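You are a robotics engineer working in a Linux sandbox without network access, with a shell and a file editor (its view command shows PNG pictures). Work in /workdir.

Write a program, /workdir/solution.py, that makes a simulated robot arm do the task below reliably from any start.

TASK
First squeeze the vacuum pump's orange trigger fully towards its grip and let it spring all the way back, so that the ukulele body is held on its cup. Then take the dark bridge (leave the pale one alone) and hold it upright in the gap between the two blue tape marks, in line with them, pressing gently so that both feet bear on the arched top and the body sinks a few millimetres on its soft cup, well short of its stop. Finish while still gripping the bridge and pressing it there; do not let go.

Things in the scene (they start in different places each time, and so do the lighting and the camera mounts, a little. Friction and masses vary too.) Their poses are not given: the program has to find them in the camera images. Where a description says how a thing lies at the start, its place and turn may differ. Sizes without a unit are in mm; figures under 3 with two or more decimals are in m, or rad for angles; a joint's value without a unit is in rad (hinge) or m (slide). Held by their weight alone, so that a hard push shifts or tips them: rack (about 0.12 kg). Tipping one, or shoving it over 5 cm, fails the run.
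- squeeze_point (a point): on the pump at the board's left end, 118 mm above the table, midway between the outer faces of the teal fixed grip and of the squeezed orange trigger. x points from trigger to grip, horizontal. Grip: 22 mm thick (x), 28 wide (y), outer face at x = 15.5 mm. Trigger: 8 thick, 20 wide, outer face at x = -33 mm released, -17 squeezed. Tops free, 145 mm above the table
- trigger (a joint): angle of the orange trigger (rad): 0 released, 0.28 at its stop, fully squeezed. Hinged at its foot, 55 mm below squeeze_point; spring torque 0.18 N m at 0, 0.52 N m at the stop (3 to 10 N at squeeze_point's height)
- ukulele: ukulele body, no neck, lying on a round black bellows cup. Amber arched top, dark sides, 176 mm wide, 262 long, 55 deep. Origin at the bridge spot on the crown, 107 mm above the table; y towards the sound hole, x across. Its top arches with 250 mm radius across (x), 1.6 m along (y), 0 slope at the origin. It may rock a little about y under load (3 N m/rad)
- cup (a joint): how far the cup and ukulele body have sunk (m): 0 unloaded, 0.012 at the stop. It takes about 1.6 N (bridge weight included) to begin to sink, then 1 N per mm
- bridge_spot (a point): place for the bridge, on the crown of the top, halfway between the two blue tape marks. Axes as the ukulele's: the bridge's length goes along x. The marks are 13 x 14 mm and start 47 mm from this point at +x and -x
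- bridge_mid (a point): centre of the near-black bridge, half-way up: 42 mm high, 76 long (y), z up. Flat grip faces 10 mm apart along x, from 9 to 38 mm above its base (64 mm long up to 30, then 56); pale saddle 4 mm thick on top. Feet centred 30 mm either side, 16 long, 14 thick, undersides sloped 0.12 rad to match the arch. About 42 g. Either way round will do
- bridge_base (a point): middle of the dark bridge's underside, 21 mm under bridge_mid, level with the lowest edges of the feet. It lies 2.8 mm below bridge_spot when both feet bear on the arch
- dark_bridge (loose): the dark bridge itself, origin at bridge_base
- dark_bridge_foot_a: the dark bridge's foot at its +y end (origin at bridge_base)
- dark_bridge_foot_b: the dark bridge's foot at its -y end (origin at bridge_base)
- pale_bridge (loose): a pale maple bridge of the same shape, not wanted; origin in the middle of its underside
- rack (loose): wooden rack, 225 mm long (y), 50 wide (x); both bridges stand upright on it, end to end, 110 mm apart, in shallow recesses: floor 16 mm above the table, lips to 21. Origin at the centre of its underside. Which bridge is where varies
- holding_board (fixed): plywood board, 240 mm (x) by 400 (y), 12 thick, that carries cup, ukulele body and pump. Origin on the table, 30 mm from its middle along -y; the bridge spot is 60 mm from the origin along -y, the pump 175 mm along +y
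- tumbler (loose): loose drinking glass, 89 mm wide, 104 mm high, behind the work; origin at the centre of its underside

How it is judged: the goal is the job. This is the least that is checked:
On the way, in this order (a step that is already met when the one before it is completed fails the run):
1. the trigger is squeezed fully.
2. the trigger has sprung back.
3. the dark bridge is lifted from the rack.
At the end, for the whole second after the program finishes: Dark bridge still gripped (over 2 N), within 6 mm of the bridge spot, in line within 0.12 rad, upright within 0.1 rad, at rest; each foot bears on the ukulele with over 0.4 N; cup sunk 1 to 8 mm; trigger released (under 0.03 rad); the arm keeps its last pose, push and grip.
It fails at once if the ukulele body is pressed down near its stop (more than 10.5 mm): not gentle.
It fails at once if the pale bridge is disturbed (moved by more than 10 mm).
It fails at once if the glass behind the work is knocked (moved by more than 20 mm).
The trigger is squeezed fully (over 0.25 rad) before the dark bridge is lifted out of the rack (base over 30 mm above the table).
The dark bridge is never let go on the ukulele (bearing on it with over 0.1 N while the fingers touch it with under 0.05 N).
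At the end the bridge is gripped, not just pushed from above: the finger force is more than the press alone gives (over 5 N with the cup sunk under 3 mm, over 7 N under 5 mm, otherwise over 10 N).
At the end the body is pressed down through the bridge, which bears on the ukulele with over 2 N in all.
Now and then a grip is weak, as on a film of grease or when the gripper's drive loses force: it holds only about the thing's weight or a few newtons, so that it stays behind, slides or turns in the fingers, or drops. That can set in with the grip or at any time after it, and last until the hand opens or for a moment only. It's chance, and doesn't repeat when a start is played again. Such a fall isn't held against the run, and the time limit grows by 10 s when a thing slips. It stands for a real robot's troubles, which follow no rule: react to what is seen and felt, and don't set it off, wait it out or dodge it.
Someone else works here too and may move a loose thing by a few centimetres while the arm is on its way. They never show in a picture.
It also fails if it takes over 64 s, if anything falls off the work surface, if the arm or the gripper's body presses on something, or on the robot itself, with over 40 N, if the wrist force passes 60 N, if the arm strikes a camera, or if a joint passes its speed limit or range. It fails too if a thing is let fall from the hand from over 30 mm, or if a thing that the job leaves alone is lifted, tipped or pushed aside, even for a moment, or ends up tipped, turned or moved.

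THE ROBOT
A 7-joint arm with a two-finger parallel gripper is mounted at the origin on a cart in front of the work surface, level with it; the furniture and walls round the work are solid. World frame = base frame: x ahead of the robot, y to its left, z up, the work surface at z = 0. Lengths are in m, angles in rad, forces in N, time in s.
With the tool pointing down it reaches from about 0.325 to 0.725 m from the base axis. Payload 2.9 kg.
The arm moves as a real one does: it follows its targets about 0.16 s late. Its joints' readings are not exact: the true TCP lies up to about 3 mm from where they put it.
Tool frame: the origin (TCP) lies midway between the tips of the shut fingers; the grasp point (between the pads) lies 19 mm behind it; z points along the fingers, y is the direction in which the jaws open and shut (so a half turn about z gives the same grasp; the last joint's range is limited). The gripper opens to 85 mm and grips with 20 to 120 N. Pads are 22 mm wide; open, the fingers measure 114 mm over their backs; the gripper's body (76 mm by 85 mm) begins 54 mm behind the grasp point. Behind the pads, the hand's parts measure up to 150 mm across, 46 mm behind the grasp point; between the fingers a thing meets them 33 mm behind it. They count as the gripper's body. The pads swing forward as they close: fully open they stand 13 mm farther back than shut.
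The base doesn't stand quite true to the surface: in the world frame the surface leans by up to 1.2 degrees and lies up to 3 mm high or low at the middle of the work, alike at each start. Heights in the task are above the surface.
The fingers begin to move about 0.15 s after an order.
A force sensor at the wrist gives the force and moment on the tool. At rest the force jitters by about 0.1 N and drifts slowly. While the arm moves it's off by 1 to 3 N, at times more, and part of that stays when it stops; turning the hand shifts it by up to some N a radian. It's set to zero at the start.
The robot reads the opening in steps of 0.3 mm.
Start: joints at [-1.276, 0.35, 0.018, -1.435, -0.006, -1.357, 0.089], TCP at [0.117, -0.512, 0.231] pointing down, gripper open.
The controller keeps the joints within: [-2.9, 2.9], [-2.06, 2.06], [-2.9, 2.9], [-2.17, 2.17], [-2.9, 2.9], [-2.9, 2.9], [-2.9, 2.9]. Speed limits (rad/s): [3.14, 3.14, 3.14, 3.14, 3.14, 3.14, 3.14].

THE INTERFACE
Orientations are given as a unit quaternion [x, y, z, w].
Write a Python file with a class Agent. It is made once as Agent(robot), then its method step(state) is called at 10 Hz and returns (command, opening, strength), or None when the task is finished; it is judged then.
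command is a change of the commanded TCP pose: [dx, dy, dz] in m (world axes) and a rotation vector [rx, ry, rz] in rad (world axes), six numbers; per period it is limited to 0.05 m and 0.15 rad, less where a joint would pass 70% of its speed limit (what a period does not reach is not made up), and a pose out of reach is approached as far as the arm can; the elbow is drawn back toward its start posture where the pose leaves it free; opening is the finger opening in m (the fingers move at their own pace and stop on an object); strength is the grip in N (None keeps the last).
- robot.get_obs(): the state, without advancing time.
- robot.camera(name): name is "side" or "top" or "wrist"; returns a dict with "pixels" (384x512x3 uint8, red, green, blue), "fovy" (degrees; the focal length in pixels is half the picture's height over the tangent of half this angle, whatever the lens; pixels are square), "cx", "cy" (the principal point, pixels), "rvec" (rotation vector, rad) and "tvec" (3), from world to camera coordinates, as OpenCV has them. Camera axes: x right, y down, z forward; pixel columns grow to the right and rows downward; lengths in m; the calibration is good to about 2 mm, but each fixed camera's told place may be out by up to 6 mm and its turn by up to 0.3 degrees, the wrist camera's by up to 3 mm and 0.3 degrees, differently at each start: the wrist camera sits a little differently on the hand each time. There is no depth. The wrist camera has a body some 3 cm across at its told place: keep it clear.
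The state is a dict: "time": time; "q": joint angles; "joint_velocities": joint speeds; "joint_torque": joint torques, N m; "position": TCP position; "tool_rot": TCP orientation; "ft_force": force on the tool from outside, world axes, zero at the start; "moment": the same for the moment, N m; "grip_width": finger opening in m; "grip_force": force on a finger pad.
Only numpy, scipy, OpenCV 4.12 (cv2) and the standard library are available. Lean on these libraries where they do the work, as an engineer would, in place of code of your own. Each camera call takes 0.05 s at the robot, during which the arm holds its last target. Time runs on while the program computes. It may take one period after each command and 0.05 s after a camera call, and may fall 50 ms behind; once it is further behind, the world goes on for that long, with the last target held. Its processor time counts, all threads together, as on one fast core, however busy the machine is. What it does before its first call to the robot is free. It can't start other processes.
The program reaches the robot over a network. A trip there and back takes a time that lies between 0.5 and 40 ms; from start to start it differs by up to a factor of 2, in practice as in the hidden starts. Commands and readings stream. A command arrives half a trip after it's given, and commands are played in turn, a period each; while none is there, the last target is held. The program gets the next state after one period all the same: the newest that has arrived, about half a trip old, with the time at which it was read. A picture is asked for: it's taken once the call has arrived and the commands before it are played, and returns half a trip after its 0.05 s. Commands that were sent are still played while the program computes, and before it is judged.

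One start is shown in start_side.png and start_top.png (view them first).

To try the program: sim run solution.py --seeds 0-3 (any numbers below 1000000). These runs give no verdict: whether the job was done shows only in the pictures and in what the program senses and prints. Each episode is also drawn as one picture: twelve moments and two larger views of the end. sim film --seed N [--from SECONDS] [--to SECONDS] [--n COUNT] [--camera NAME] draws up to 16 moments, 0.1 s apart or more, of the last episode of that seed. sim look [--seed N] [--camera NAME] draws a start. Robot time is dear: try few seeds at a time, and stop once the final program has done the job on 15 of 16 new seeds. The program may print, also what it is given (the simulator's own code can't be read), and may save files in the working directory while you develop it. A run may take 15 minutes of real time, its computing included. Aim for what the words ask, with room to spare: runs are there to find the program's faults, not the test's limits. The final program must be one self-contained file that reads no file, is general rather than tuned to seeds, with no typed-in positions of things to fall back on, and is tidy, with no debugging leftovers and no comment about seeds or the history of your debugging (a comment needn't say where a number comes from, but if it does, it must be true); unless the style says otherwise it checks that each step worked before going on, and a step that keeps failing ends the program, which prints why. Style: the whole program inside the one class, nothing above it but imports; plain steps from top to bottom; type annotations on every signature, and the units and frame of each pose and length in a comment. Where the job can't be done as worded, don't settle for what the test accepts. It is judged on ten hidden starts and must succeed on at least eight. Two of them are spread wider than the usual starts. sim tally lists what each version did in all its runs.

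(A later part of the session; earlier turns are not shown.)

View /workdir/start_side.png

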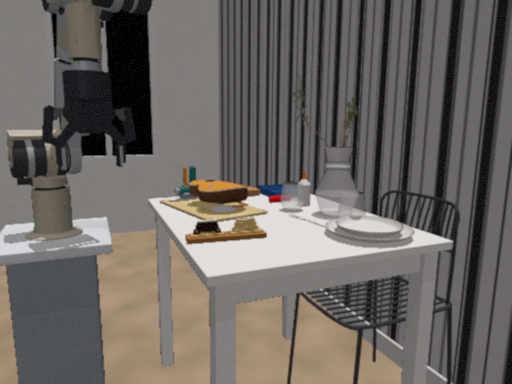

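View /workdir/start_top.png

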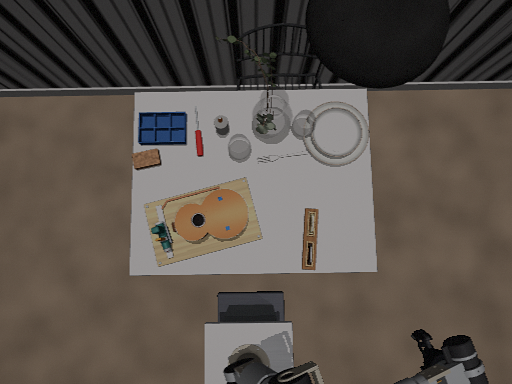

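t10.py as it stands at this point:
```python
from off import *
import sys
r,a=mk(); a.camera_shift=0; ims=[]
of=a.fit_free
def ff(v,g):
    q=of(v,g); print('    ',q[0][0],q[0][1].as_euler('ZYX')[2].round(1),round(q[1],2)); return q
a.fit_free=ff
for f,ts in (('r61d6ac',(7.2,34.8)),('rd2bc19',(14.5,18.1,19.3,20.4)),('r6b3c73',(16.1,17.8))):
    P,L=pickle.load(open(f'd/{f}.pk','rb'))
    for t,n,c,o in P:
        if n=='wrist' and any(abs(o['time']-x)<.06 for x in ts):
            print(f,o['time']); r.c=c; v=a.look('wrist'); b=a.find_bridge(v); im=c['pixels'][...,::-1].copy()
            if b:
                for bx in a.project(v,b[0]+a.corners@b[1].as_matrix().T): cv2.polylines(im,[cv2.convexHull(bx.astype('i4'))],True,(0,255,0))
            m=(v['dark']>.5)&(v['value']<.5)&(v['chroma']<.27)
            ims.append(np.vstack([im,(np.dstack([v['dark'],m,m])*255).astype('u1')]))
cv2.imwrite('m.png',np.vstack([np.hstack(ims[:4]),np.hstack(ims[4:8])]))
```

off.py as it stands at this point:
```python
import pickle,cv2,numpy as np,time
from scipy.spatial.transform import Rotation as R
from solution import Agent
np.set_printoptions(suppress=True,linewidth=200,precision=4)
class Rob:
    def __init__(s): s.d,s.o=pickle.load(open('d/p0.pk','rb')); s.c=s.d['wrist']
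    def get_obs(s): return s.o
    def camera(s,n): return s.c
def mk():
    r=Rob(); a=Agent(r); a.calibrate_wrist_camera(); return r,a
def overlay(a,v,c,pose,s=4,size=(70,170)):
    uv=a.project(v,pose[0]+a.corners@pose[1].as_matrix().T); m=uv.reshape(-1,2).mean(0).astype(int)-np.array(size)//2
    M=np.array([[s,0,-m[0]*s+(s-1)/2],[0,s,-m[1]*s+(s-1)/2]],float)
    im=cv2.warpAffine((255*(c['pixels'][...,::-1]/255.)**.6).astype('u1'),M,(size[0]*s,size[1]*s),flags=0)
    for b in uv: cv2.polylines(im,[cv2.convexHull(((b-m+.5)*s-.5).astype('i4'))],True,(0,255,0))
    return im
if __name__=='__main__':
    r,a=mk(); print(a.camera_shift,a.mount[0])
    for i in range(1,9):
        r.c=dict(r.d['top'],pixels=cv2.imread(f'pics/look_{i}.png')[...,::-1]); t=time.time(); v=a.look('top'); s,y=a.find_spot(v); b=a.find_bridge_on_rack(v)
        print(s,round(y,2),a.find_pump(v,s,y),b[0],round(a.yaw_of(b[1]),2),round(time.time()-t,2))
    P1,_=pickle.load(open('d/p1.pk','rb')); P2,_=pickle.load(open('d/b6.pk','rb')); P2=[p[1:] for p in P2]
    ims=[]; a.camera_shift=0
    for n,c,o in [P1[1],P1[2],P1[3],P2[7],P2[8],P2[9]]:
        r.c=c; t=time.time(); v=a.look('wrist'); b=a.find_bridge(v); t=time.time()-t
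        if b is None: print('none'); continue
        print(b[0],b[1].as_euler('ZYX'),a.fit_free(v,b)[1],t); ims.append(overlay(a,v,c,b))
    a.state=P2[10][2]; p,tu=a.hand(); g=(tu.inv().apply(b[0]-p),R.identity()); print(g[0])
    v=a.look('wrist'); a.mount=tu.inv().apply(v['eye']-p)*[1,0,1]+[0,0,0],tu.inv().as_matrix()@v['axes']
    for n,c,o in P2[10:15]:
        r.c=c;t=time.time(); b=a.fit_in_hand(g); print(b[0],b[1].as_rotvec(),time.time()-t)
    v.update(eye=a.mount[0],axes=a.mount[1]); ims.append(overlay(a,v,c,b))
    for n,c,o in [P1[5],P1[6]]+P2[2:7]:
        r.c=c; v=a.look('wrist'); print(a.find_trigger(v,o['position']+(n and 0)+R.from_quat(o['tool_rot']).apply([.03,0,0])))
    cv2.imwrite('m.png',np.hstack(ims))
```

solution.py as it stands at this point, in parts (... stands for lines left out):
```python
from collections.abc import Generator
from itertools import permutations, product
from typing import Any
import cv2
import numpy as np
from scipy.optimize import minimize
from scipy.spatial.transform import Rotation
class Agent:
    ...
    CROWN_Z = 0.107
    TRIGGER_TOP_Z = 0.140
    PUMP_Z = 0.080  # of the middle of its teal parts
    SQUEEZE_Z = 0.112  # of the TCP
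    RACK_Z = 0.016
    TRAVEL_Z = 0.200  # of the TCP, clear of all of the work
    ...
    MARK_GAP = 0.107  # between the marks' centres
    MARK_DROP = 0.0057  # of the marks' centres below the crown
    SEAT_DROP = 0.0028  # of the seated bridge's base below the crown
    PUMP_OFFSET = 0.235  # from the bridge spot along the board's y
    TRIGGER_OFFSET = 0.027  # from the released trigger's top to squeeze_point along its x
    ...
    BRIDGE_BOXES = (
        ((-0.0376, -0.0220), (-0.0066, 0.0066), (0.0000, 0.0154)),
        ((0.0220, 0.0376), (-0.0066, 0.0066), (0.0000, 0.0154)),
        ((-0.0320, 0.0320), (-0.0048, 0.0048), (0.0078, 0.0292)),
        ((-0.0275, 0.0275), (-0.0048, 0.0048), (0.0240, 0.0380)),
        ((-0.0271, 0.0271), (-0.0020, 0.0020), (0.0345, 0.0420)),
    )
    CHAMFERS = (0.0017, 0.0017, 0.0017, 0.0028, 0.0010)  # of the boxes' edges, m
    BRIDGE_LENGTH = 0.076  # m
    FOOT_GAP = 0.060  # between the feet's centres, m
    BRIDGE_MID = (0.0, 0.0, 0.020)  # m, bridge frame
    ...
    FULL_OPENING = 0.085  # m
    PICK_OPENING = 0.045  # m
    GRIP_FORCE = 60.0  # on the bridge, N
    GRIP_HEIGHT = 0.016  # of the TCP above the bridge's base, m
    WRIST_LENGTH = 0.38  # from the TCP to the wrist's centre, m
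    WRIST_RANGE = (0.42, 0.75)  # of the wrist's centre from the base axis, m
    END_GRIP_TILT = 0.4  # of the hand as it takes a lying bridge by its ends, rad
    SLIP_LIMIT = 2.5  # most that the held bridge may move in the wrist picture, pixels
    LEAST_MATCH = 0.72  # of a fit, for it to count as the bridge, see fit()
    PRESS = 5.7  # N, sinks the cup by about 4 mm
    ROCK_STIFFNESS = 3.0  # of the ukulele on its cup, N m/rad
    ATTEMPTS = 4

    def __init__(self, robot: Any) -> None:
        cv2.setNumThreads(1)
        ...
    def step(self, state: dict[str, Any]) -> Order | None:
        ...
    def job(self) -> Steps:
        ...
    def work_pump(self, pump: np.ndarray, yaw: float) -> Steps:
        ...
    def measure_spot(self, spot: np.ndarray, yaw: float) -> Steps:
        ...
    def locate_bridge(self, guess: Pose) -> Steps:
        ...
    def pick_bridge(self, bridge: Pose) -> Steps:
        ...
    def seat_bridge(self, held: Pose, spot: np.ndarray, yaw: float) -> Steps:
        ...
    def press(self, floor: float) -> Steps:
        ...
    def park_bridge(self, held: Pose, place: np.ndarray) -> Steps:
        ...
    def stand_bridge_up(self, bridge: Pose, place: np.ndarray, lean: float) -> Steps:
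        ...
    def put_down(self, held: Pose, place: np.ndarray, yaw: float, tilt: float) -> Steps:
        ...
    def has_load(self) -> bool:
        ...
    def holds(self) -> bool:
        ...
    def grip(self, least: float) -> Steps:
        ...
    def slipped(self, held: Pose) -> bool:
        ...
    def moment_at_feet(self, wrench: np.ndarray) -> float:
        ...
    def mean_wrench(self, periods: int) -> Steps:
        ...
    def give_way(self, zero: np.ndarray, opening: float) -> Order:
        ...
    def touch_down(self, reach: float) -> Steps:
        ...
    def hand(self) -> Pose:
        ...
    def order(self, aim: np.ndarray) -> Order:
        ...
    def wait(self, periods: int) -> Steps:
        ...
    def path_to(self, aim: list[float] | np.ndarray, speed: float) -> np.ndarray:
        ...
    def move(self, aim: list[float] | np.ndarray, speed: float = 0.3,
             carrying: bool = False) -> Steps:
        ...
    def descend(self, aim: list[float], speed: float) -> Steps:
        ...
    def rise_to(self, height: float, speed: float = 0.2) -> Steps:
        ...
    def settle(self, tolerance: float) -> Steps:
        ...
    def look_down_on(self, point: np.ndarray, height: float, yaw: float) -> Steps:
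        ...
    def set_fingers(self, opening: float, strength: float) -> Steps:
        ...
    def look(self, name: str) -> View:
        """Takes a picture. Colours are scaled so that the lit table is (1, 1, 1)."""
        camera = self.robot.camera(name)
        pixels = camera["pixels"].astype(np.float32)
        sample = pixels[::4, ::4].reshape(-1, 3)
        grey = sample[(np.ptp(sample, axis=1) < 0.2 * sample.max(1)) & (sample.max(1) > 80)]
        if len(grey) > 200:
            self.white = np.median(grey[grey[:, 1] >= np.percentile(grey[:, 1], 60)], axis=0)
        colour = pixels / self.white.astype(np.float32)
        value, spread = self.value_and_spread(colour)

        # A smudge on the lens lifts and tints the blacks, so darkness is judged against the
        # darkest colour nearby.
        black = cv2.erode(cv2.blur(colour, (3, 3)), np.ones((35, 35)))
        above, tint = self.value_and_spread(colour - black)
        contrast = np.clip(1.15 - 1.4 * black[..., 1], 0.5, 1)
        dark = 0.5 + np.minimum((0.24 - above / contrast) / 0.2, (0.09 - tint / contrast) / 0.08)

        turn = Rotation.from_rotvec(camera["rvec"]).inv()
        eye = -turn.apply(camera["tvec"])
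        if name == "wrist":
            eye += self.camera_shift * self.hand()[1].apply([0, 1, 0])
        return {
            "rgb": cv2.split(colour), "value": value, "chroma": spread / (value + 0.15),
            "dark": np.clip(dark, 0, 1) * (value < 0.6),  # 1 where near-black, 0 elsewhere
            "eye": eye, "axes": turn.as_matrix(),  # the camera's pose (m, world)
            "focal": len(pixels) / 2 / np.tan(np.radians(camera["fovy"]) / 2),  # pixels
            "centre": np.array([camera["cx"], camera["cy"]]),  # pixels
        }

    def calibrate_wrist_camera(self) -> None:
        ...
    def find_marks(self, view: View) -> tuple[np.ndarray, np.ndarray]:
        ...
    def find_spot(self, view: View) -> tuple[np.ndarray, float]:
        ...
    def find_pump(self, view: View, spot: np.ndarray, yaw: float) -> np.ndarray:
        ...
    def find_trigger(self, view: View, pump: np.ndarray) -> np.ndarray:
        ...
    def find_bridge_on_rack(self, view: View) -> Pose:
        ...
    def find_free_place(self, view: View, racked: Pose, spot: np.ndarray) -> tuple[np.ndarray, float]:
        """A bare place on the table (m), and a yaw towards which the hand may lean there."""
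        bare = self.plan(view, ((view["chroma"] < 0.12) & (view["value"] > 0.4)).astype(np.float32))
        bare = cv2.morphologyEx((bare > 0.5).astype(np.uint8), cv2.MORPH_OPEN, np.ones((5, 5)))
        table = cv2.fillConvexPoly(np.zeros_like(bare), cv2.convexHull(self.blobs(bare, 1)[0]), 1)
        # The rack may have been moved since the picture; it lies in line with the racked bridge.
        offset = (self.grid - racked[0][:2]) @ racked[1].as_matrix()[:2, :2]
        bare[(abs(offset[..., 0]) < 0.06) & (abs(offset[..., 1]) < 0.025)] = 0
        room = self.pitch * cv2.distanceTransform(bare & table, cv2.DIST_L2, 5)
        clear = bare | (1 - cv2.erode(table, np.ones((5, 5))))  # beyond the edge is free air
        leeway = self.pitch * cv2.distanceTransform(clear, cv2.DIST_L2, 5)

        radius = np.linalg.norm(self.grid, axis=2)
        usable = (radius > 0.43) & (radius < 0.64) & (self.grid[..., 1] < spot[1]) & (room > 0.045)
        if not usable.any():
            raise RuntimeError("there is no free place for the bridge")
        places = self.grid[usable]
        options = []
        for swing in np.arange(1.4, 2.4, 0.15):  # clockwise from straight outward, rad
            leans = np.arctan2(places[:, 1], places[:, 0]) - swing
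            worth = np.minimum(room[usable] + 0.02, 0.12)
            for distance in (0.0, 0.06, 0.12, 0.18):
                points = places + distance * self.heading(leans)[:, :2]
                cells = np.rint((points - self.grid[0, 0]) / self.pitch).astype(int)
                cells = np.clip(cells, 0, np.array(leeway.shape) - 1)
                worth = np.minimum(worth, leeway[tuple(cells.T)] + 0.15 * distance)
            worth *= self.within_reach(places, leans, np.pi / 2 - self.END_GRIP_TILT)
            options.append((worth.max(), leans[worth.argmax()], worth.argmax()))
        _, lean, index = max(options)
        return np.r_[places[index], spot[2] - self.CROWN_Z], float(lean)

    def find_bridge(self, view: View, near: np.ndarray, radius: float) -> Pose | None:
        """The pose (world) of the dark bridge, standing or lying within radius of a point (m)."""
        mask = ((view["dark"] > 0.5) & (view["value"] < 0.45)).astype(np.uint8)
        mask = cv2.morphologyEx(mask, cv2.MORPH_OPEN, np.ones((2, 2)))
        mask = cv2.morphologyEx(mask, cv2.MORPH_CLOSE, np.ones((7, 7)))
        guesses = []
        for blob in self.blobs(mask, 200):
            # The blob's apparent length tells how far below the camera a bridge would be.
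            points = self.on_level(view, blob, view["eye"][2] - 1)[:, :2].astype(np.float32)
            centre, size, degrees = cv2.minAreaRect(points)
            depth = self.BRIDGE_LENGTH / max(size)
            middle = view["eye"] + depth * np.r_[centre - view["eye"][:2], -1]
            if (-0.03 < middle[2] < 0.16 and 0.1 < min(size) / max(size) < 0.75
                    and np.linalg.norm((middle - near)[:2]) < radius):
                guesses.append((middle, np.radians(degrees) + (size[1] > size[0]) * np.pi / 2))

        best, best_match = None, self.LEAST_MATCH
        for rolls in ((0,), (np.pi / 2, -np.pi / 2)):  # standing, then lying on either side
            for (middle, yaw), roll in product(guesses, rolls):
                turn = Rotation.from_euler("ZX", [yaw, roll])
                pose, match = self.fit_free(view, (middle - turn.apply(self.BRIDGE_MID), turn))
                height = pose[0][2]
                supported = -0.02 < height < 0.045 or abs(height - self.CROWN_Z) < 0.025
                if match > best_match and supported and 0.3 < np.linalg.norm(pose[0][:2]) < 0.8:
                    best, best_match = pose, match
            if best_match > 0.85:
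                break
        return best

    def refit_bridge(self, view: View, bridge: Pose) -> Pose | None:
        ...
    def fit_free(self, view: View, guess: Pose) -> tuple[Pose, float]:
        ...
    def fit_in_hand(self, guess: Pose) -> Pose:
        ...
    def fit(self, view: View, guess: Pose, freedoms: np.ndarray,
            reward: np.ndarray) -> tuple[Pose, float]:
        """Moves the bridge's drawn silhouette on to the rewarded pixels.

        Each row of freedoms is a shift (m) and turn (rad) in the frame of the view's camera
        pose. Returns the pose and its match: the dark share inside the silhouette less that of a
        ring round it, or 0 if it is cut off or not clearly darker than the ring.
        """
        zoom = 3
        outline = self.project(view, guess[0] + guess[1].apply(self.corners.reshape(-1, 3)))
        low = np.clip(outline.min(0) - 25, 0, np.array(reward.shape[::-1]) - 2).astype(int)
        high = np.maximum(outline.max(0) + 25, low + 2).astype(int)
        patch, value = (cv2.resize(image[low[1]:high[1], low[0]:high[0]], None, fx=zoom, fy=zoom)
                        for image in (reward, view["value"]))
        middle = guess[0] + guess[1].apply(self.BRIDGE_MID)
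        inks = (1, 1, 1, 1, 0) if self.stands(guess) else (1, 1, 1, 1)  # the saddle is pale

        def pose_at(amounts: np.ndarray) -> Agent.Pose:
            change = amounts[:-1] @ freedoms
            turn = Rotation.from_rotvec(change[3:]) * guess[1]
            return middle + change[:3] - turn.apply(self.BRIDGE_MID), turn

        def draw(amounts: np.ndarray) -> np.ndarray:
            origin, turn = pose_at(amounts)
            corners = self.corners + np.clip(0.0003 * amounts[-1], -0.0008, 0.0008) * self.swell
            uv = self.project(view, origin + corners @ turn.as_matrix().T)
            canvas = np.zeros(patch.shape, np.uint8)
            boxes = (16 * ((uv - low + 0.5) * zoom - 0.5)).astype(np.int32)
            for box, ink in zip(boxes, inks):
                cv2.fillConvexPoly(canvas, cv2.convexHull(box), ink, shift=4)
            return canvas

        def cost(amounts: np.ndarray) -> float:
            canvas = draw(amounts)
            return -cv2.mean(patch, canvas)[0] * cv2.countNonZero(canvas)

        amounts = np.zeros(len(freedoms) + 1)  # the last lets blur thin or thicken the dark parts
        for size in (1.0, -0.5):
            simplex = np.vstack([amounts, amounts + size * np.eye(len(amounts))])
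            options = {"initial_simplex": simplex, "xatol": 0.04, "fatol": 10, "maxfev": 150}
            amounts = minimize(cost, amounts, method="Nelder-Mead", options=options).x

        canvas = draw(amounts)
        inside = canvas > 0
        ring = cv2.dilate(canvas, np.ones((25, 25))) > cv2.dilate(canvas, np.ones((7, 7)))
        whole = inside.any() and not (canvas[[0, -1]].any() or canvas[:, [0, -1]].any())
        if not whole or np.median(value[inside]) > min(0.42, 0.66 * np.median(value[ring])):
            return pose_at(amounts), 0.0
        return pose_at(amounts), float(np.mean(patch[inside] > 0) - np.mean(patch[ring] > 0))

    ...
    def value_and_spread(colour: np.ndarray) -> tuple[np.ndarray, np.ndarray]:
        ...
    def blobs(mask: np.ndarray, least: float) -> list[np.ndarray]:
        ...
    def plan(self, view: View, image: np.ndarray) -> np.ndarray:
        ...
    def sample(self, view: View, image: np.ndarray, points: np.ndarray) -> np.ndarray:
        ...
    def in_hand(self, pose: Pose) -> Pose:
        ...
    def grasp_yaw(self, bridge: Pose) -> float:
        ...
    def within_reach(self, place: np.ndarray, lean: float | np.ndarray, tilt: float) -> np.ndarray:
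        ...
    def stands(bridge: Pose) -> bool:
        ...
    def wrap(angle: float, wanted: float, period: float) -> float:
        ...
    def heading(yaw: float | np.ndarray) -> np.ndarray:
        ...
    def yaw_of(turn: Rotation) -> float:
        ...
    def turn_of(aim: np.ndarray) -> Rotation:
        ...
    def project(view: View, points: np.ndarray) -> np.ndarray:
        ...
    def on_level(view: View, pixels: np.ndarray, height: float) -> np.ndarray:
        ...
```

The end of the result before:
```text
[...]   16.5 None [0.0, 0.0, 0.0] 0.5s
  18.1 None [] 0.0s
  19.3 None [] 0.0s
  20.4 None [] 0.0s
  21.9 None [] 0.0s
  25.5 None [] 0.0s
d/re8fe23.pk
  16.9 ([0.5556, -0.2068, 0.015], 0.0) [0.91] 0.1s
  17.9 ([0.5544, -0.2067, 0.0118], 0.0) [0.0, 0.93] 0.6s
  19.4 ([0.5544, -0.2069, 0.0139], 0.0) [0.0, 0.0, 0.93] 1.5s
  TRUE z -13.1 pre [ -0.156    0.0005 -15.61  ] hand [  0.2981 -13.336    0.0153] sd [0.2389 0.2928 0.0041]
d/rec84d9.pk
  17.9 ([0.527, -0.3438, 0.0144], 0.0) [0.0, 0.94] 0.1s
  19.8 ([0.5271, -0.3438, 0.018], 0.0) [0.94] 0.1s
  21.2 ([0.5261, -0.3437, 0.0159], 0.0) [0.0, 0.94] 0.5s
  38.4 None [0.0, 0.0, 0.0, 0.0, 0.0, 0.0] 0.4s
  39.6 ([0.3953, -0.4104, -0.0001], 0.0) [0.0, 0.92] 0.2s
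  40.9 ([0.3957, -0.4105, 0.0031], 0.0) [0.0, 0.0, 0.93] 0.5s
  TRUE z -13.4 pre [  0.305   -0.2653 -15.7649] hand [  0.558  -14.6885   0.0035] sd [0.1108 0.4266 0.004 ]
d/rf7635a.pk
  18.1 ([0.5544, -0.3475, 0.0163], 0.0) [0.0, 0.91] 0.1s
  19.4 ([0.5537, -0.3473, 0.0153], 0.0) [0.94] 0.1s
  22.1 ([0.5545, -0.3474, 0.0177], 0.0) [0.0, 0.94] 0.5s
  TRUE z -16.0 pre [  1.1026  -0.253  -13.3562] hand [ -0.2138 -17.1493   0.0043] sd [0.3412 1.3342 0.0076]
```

```bash
cd /workdir; cat > t10.py <<'E'
from off import *
import sys
r,a=mk(); a.camera_shift=0; ims=[]; T=[]
of=a.fit_free
def ff(v,g):
    q=of(v,g); print('    ',g[0],q[0][0],q[0][1].as_euler('ZYX')[2].round(1),round(q[1],2)); T.append(q); return q
a.fit_free=ff
for f,ts in eval(sys.argv[1]):
    P,L=pickle.load(open(f'd/{f}.pk','rb'))
    for t,n,c,o in P:
        if n=='wrist' and any(abs(o['time']-x)<.06 for x in ts):
            print(f,o['time']); r.c=c; v=a.look('wrist'); T.clear(); b=a.find_bridge(v,v['eye'],.4); im=c['pixels'][...,::-1].copy()
            for b,mt in T:
                for bx in a.project(v,b[0]+a.corners@b[1].as_matrix().T): cv2.polylines(im,[cv2.convexHull(bx.astype('i4'))],True,(0,255,0) if mt>.7 else (0,0,255))
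            m=(v['dark']>.5)&(v['value']<.45)
            ims.append(np.vstack([im,(np.dstack([v['dark'],m,m])*255).astype('u1')]))
cv2.imwrite('m.png',np.hstack(ims))
E
python3 t10.py "(('r61d6ac',(8.6,34.8,35.9)),('rec84d9',(38.4,)))"
```

View /workdir/m.png

```text
r61d6ac 8.5917
     [ 0.5186 -0.1461  0.0358] [ 0.5198 -0.1894 -0.0242] 0.0 0.85
     [ 0.4123 -0.1674  0.0203] [ 0.4081 -0.1711  0.016 ] 0.0 0.93
r61d6ac 34.7917
     [ 0.5247 -0.1383  0.0422] [ 0.5114 -0.1945 -0.0287] 0.0 0.85
     [0.5233 0.0598 0.0974] [0.5236 0.0601 0.0996] 0.0 0.88
     [0.5689 0.2375 0.0877] [ 0.6413  0.8697 -0.6696] 0.0 0.0
r61d6ac 35.9083
     [ 0.5294 -0.1415  0.036 ] [ 0.506  -0.1902 -0.0218] 0.0 0.82
     [0.5268 0.0588 0.1073] [0.5231 0.0612 0.0982] 0.0 0.9
     [ 0.4392 -0.1337  0.0457] [-2.1434 -3.516  -4.1852] 0.0 0.0
rec84d9 38.3833
     [ 0.4252 -0.302  -0.008 ] [ 0.424  -0.2962 -0.0054] 0.0 0.0
     [ 0.3959 -0.4127 -0.0076] [ 0.3972 -0.4118  0.002 ] 0.0 0.0
     [ 0.4177 -0.3205  0.012 ] [ 0.4414 -0.1548 -0.4594] 1.6 0.0
     [ 0.4328 -0.2835  0.012 ] [ 0.4358 -0.1051 -0.4655] -1.6 0.0
     [ 0.3929 -0.3929  0.0124] [ 0.3978 -0.3918 -0.5897] 1.6 0.0
     [ 0.3988 -0.4325  0.0124] [ 0.0743 -0.4033 -2.9031] -1.6 0.0
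```

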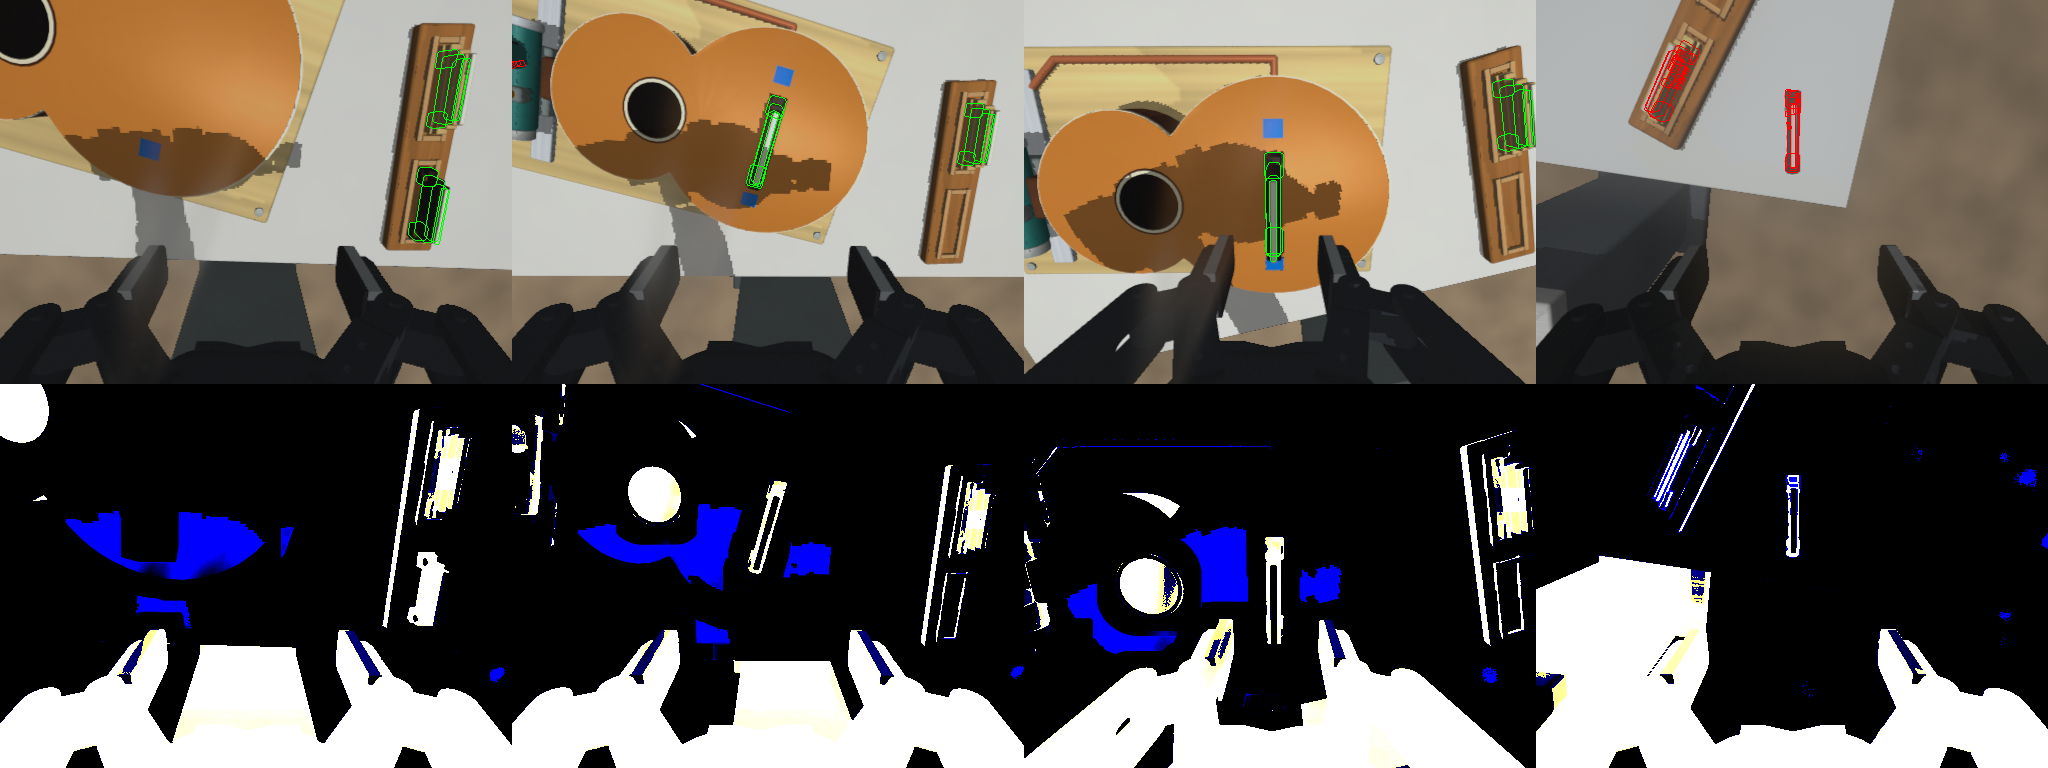

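```bash
cd /workdir; python3 - <<'E'
s=open('solution.py').read()
def rep(a,b):
    global s
    assert s.count(a)==1,a
    s=s.replace(a,b)
rep('''        patch, value = (cv2.resize(image[low[1]:high[1], low[0]:high[0]], None, fx=zoom, fy=zoom)
                        for image in (reward, view["value"]))
''','''        patch, value, spread = (
            cv2.resize(image[low[1]:high[1], low[0]:high[0]], None, fx=zoom, fy=zoom)
            for image in (reward, view["value"], view["spread"]))
''')
rep('''        if not whole or np.median(value[inside]) > min(0.42, 0.66 * np.median(value[ring])):
''','''        if (not whole or np.median(value[inside]) > min(0.5, 0.7 * np.median(value[ring]))
                or np.median(spread[inside]) > 0.07 + 0.25 * np.mean(spread[ring])):
''')
rep("if it is cut off or not clearly darker than the ring.","if it is cut off or not clearly darker and greyer than the ring.")
rep('''"chroma": spread / (value + 0.15),''','''"spread": spread,''')
rep('''((view["chroma"] < 0.12) & (view["value"] > 0.4)).astype(np.float32))''','''np.float32((view["spread"] < 0.14 * view["value"]) & (view["value"] > 0.4)))''')
rep('''(view["value"] < 0.45)''','''(view["value"] < 0.52)''')
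rep("LEAST_MATCH = 0.72","LEAST_MATCH = 0.75")
rep("best_match > 0.85","best_match > 0.86")
open('solution.py','w').write(s)
s=s.replace("        if (not whole or","        if whole and np.mean(patch[inside] > 0) - np.mean(patch[ring] > 0)>.6 and len(freedoms)==4: print('M %.2f v %.2f ratio %.2f spread %.3f lim %.3f z %.3f'%(np.mean(patch[inside] > 0) - np.mean(patch[ring] > 0),np.median(value[inside]),np.median(value[inside])/np.median(value[ring]),np.median(spread[inside]),0.07 + 0.25 * np.mean(spread[ring]),pose_at(amounts)[0][2]),flush=True)\n        if (not whole or")
open('sol_dbg.py','w').write(s)
E
sed 's/from solution/from sol_dbg/' off.py > off2.py; sed 's/from off /from off2 /' t11.py > t12.py; OMP_NUM_THREADS=1 python3 t12.py > o.txt; grep '^M' o.txt | sort | awk '$2<0.9 || $4>.3 || $6>.45 || $8>.6*$10'; grep None o.txt
```

```text
M 0.63 v 0.30 ratio 0.63 spread 0.159 lim 0.092 z -0.038
M 0.63 v 0.46 ratio 0.81 spread 0.185 lim 0.091 z -0.004
M 0.67 v 0.50 ratio 0.83 spread 0.004 lim 0.072 z 0.029
M 0.69 v 0.18 ratio 0.18 spread 0.041 lim 0.084 z -0.028
M 0.69 v 0.33 ratio 0.39 spread 0.029 lim 0.081 z -0.027
M 0.69 v 0.33 ratio 0.70 spread 0.178 lim 0.090 z 0.007
M 0.69 v 0.46 ratio 0.74 spread 0.211 lim 0.088 z -0.028
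M 0.70 v 0.33 ratio 0.69 spread 0.171 lim 0.088 z -0.019
M 0.70 v 0.50 ratio 0.67 spread 0.307 lim 0.106 z -0.058
M 0.73 v 0.26 ratio 0.42 spread 0.014 lim 0.080 z -0.031
M 0.73 v 0.50 ratio 0.85 spread 0.345 lim 0.180 z 0.033
M 0.74 v 0.18 ratio 0.18 spread 0.040 lim 0.083 z -0.020
M 0.74 v 0.18 ratio 0.18 spread 0.041 lim 0.084 z -0.012
M 0.74 v 0.18 ratio 0.18 spread 0.041 lim 0.084 z -0.033
M 0.74 v 0.45 ratio 0.53 spread 0.125 lim 0.150 z 0.019
M 0.75 v 0.43 ratio 0.52 spread 0.158 lim 0.134 z -0.024
M 0.75 v 0.43 ratio 0.56 spread 0.151 lim 0.151 z 0.011
M 0.80 v 0.45 ratio 0.56 spread 0.139 lim 0.144 z -0.008
M 0.81 v 0.33 ratio 0.42 spread 0.139 lim 0.152 z 0.006
M 0.83 v 0.34 ratio 0.45 spread 0.143 lim 0.144 z -0.029
M 0.85 v 0.34 ratio 0.44 spread 0.140 lim 0.147 z -0.025
M 0.88 v 0.27 ratio 0.45 spread 0.043 lim 0.128 z 0.018
M 0.88 v 0.29 ratio 0.49 spread 0.086 lim 0.154 z 0.100
M 0.89 v 0.15 ratio 0.15 spread 0.025 lim 0.077 z 0.005
M 0.89 v 0.17 ratio 0.17 spread 0.030 lim 0.075 z 0.000
M 0.91 v 0.27 ratio 0.48 spread 0.045 lim 0.119 z 0.016
M 0.92 v 0.25 ratio 0.48 spread 0.082 lim 0.124 z 0.016
M 0.92 v 0.33 ratio 0.34 spread 0.029 lim 0.073 z 0.009
M 0.92 v 0.36 ratio 0.38 spread 0.167 lim 0.175 z 0.104
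M 0.92 v 0.37 ratio 0.48 spread 0.062 lim 0.127 z 0.018
M 0.92 v 0.39 ratio 0.39 spread 0.021 lim 0.078 z 0.000
M 0.93 v 0.33 ratio 0.45 spread 0.063 lim 0.130 z 0.017
M 0.93 v 0.36 ratio 0.48 spread 0.020 lim 0.079 z 0.003
M 0.94 v 0.30 ratio 0.47 spread 0.085 lim 0.121 z 0.016
M 0.94 v 0.34 ratio 0.58 spread 0.052 lim 0.114 z 0.021
M 0.94 v 0.35 ratio 0.39 spread 0.019 lim 0.073 z 0.007
M 0.94 v 0.35 ratio 0.50 spread 0.078 lim 0.124 z 0.018
M 0.94 v 0.39 ratio 0.50 spread 0.065 lim 0.134 z 0.014
M 0.95 v 0.27 ratio 0.46 spread 0.055 lim 0.119 z 0.018
M 0.95 v 0.28 ratio 0.52 spread 0.069 lim 0.126 z 0.015
M 0.95 v 0.30 ratio 0.52 spread 0.056 lim 0.114 z 0.019
M 0.95 v 0.44 ratio 0.44 spread 0.020 lim 0.073 z 0.003
  16.5 None [0.0, 0.0, 0.0, 0.0, 0.0, 0.0, 0.0, 0.0, 0.0] 1.0s
  18.1 None [] 0.0s
  19.3 None [] 0.0s
  20.4 None [0.0, 0.0, 0.0] 0.2s
  21.9 None [0.0, 0.0, 0.0] 0.3s
  25.5 None [] 0.0s
```

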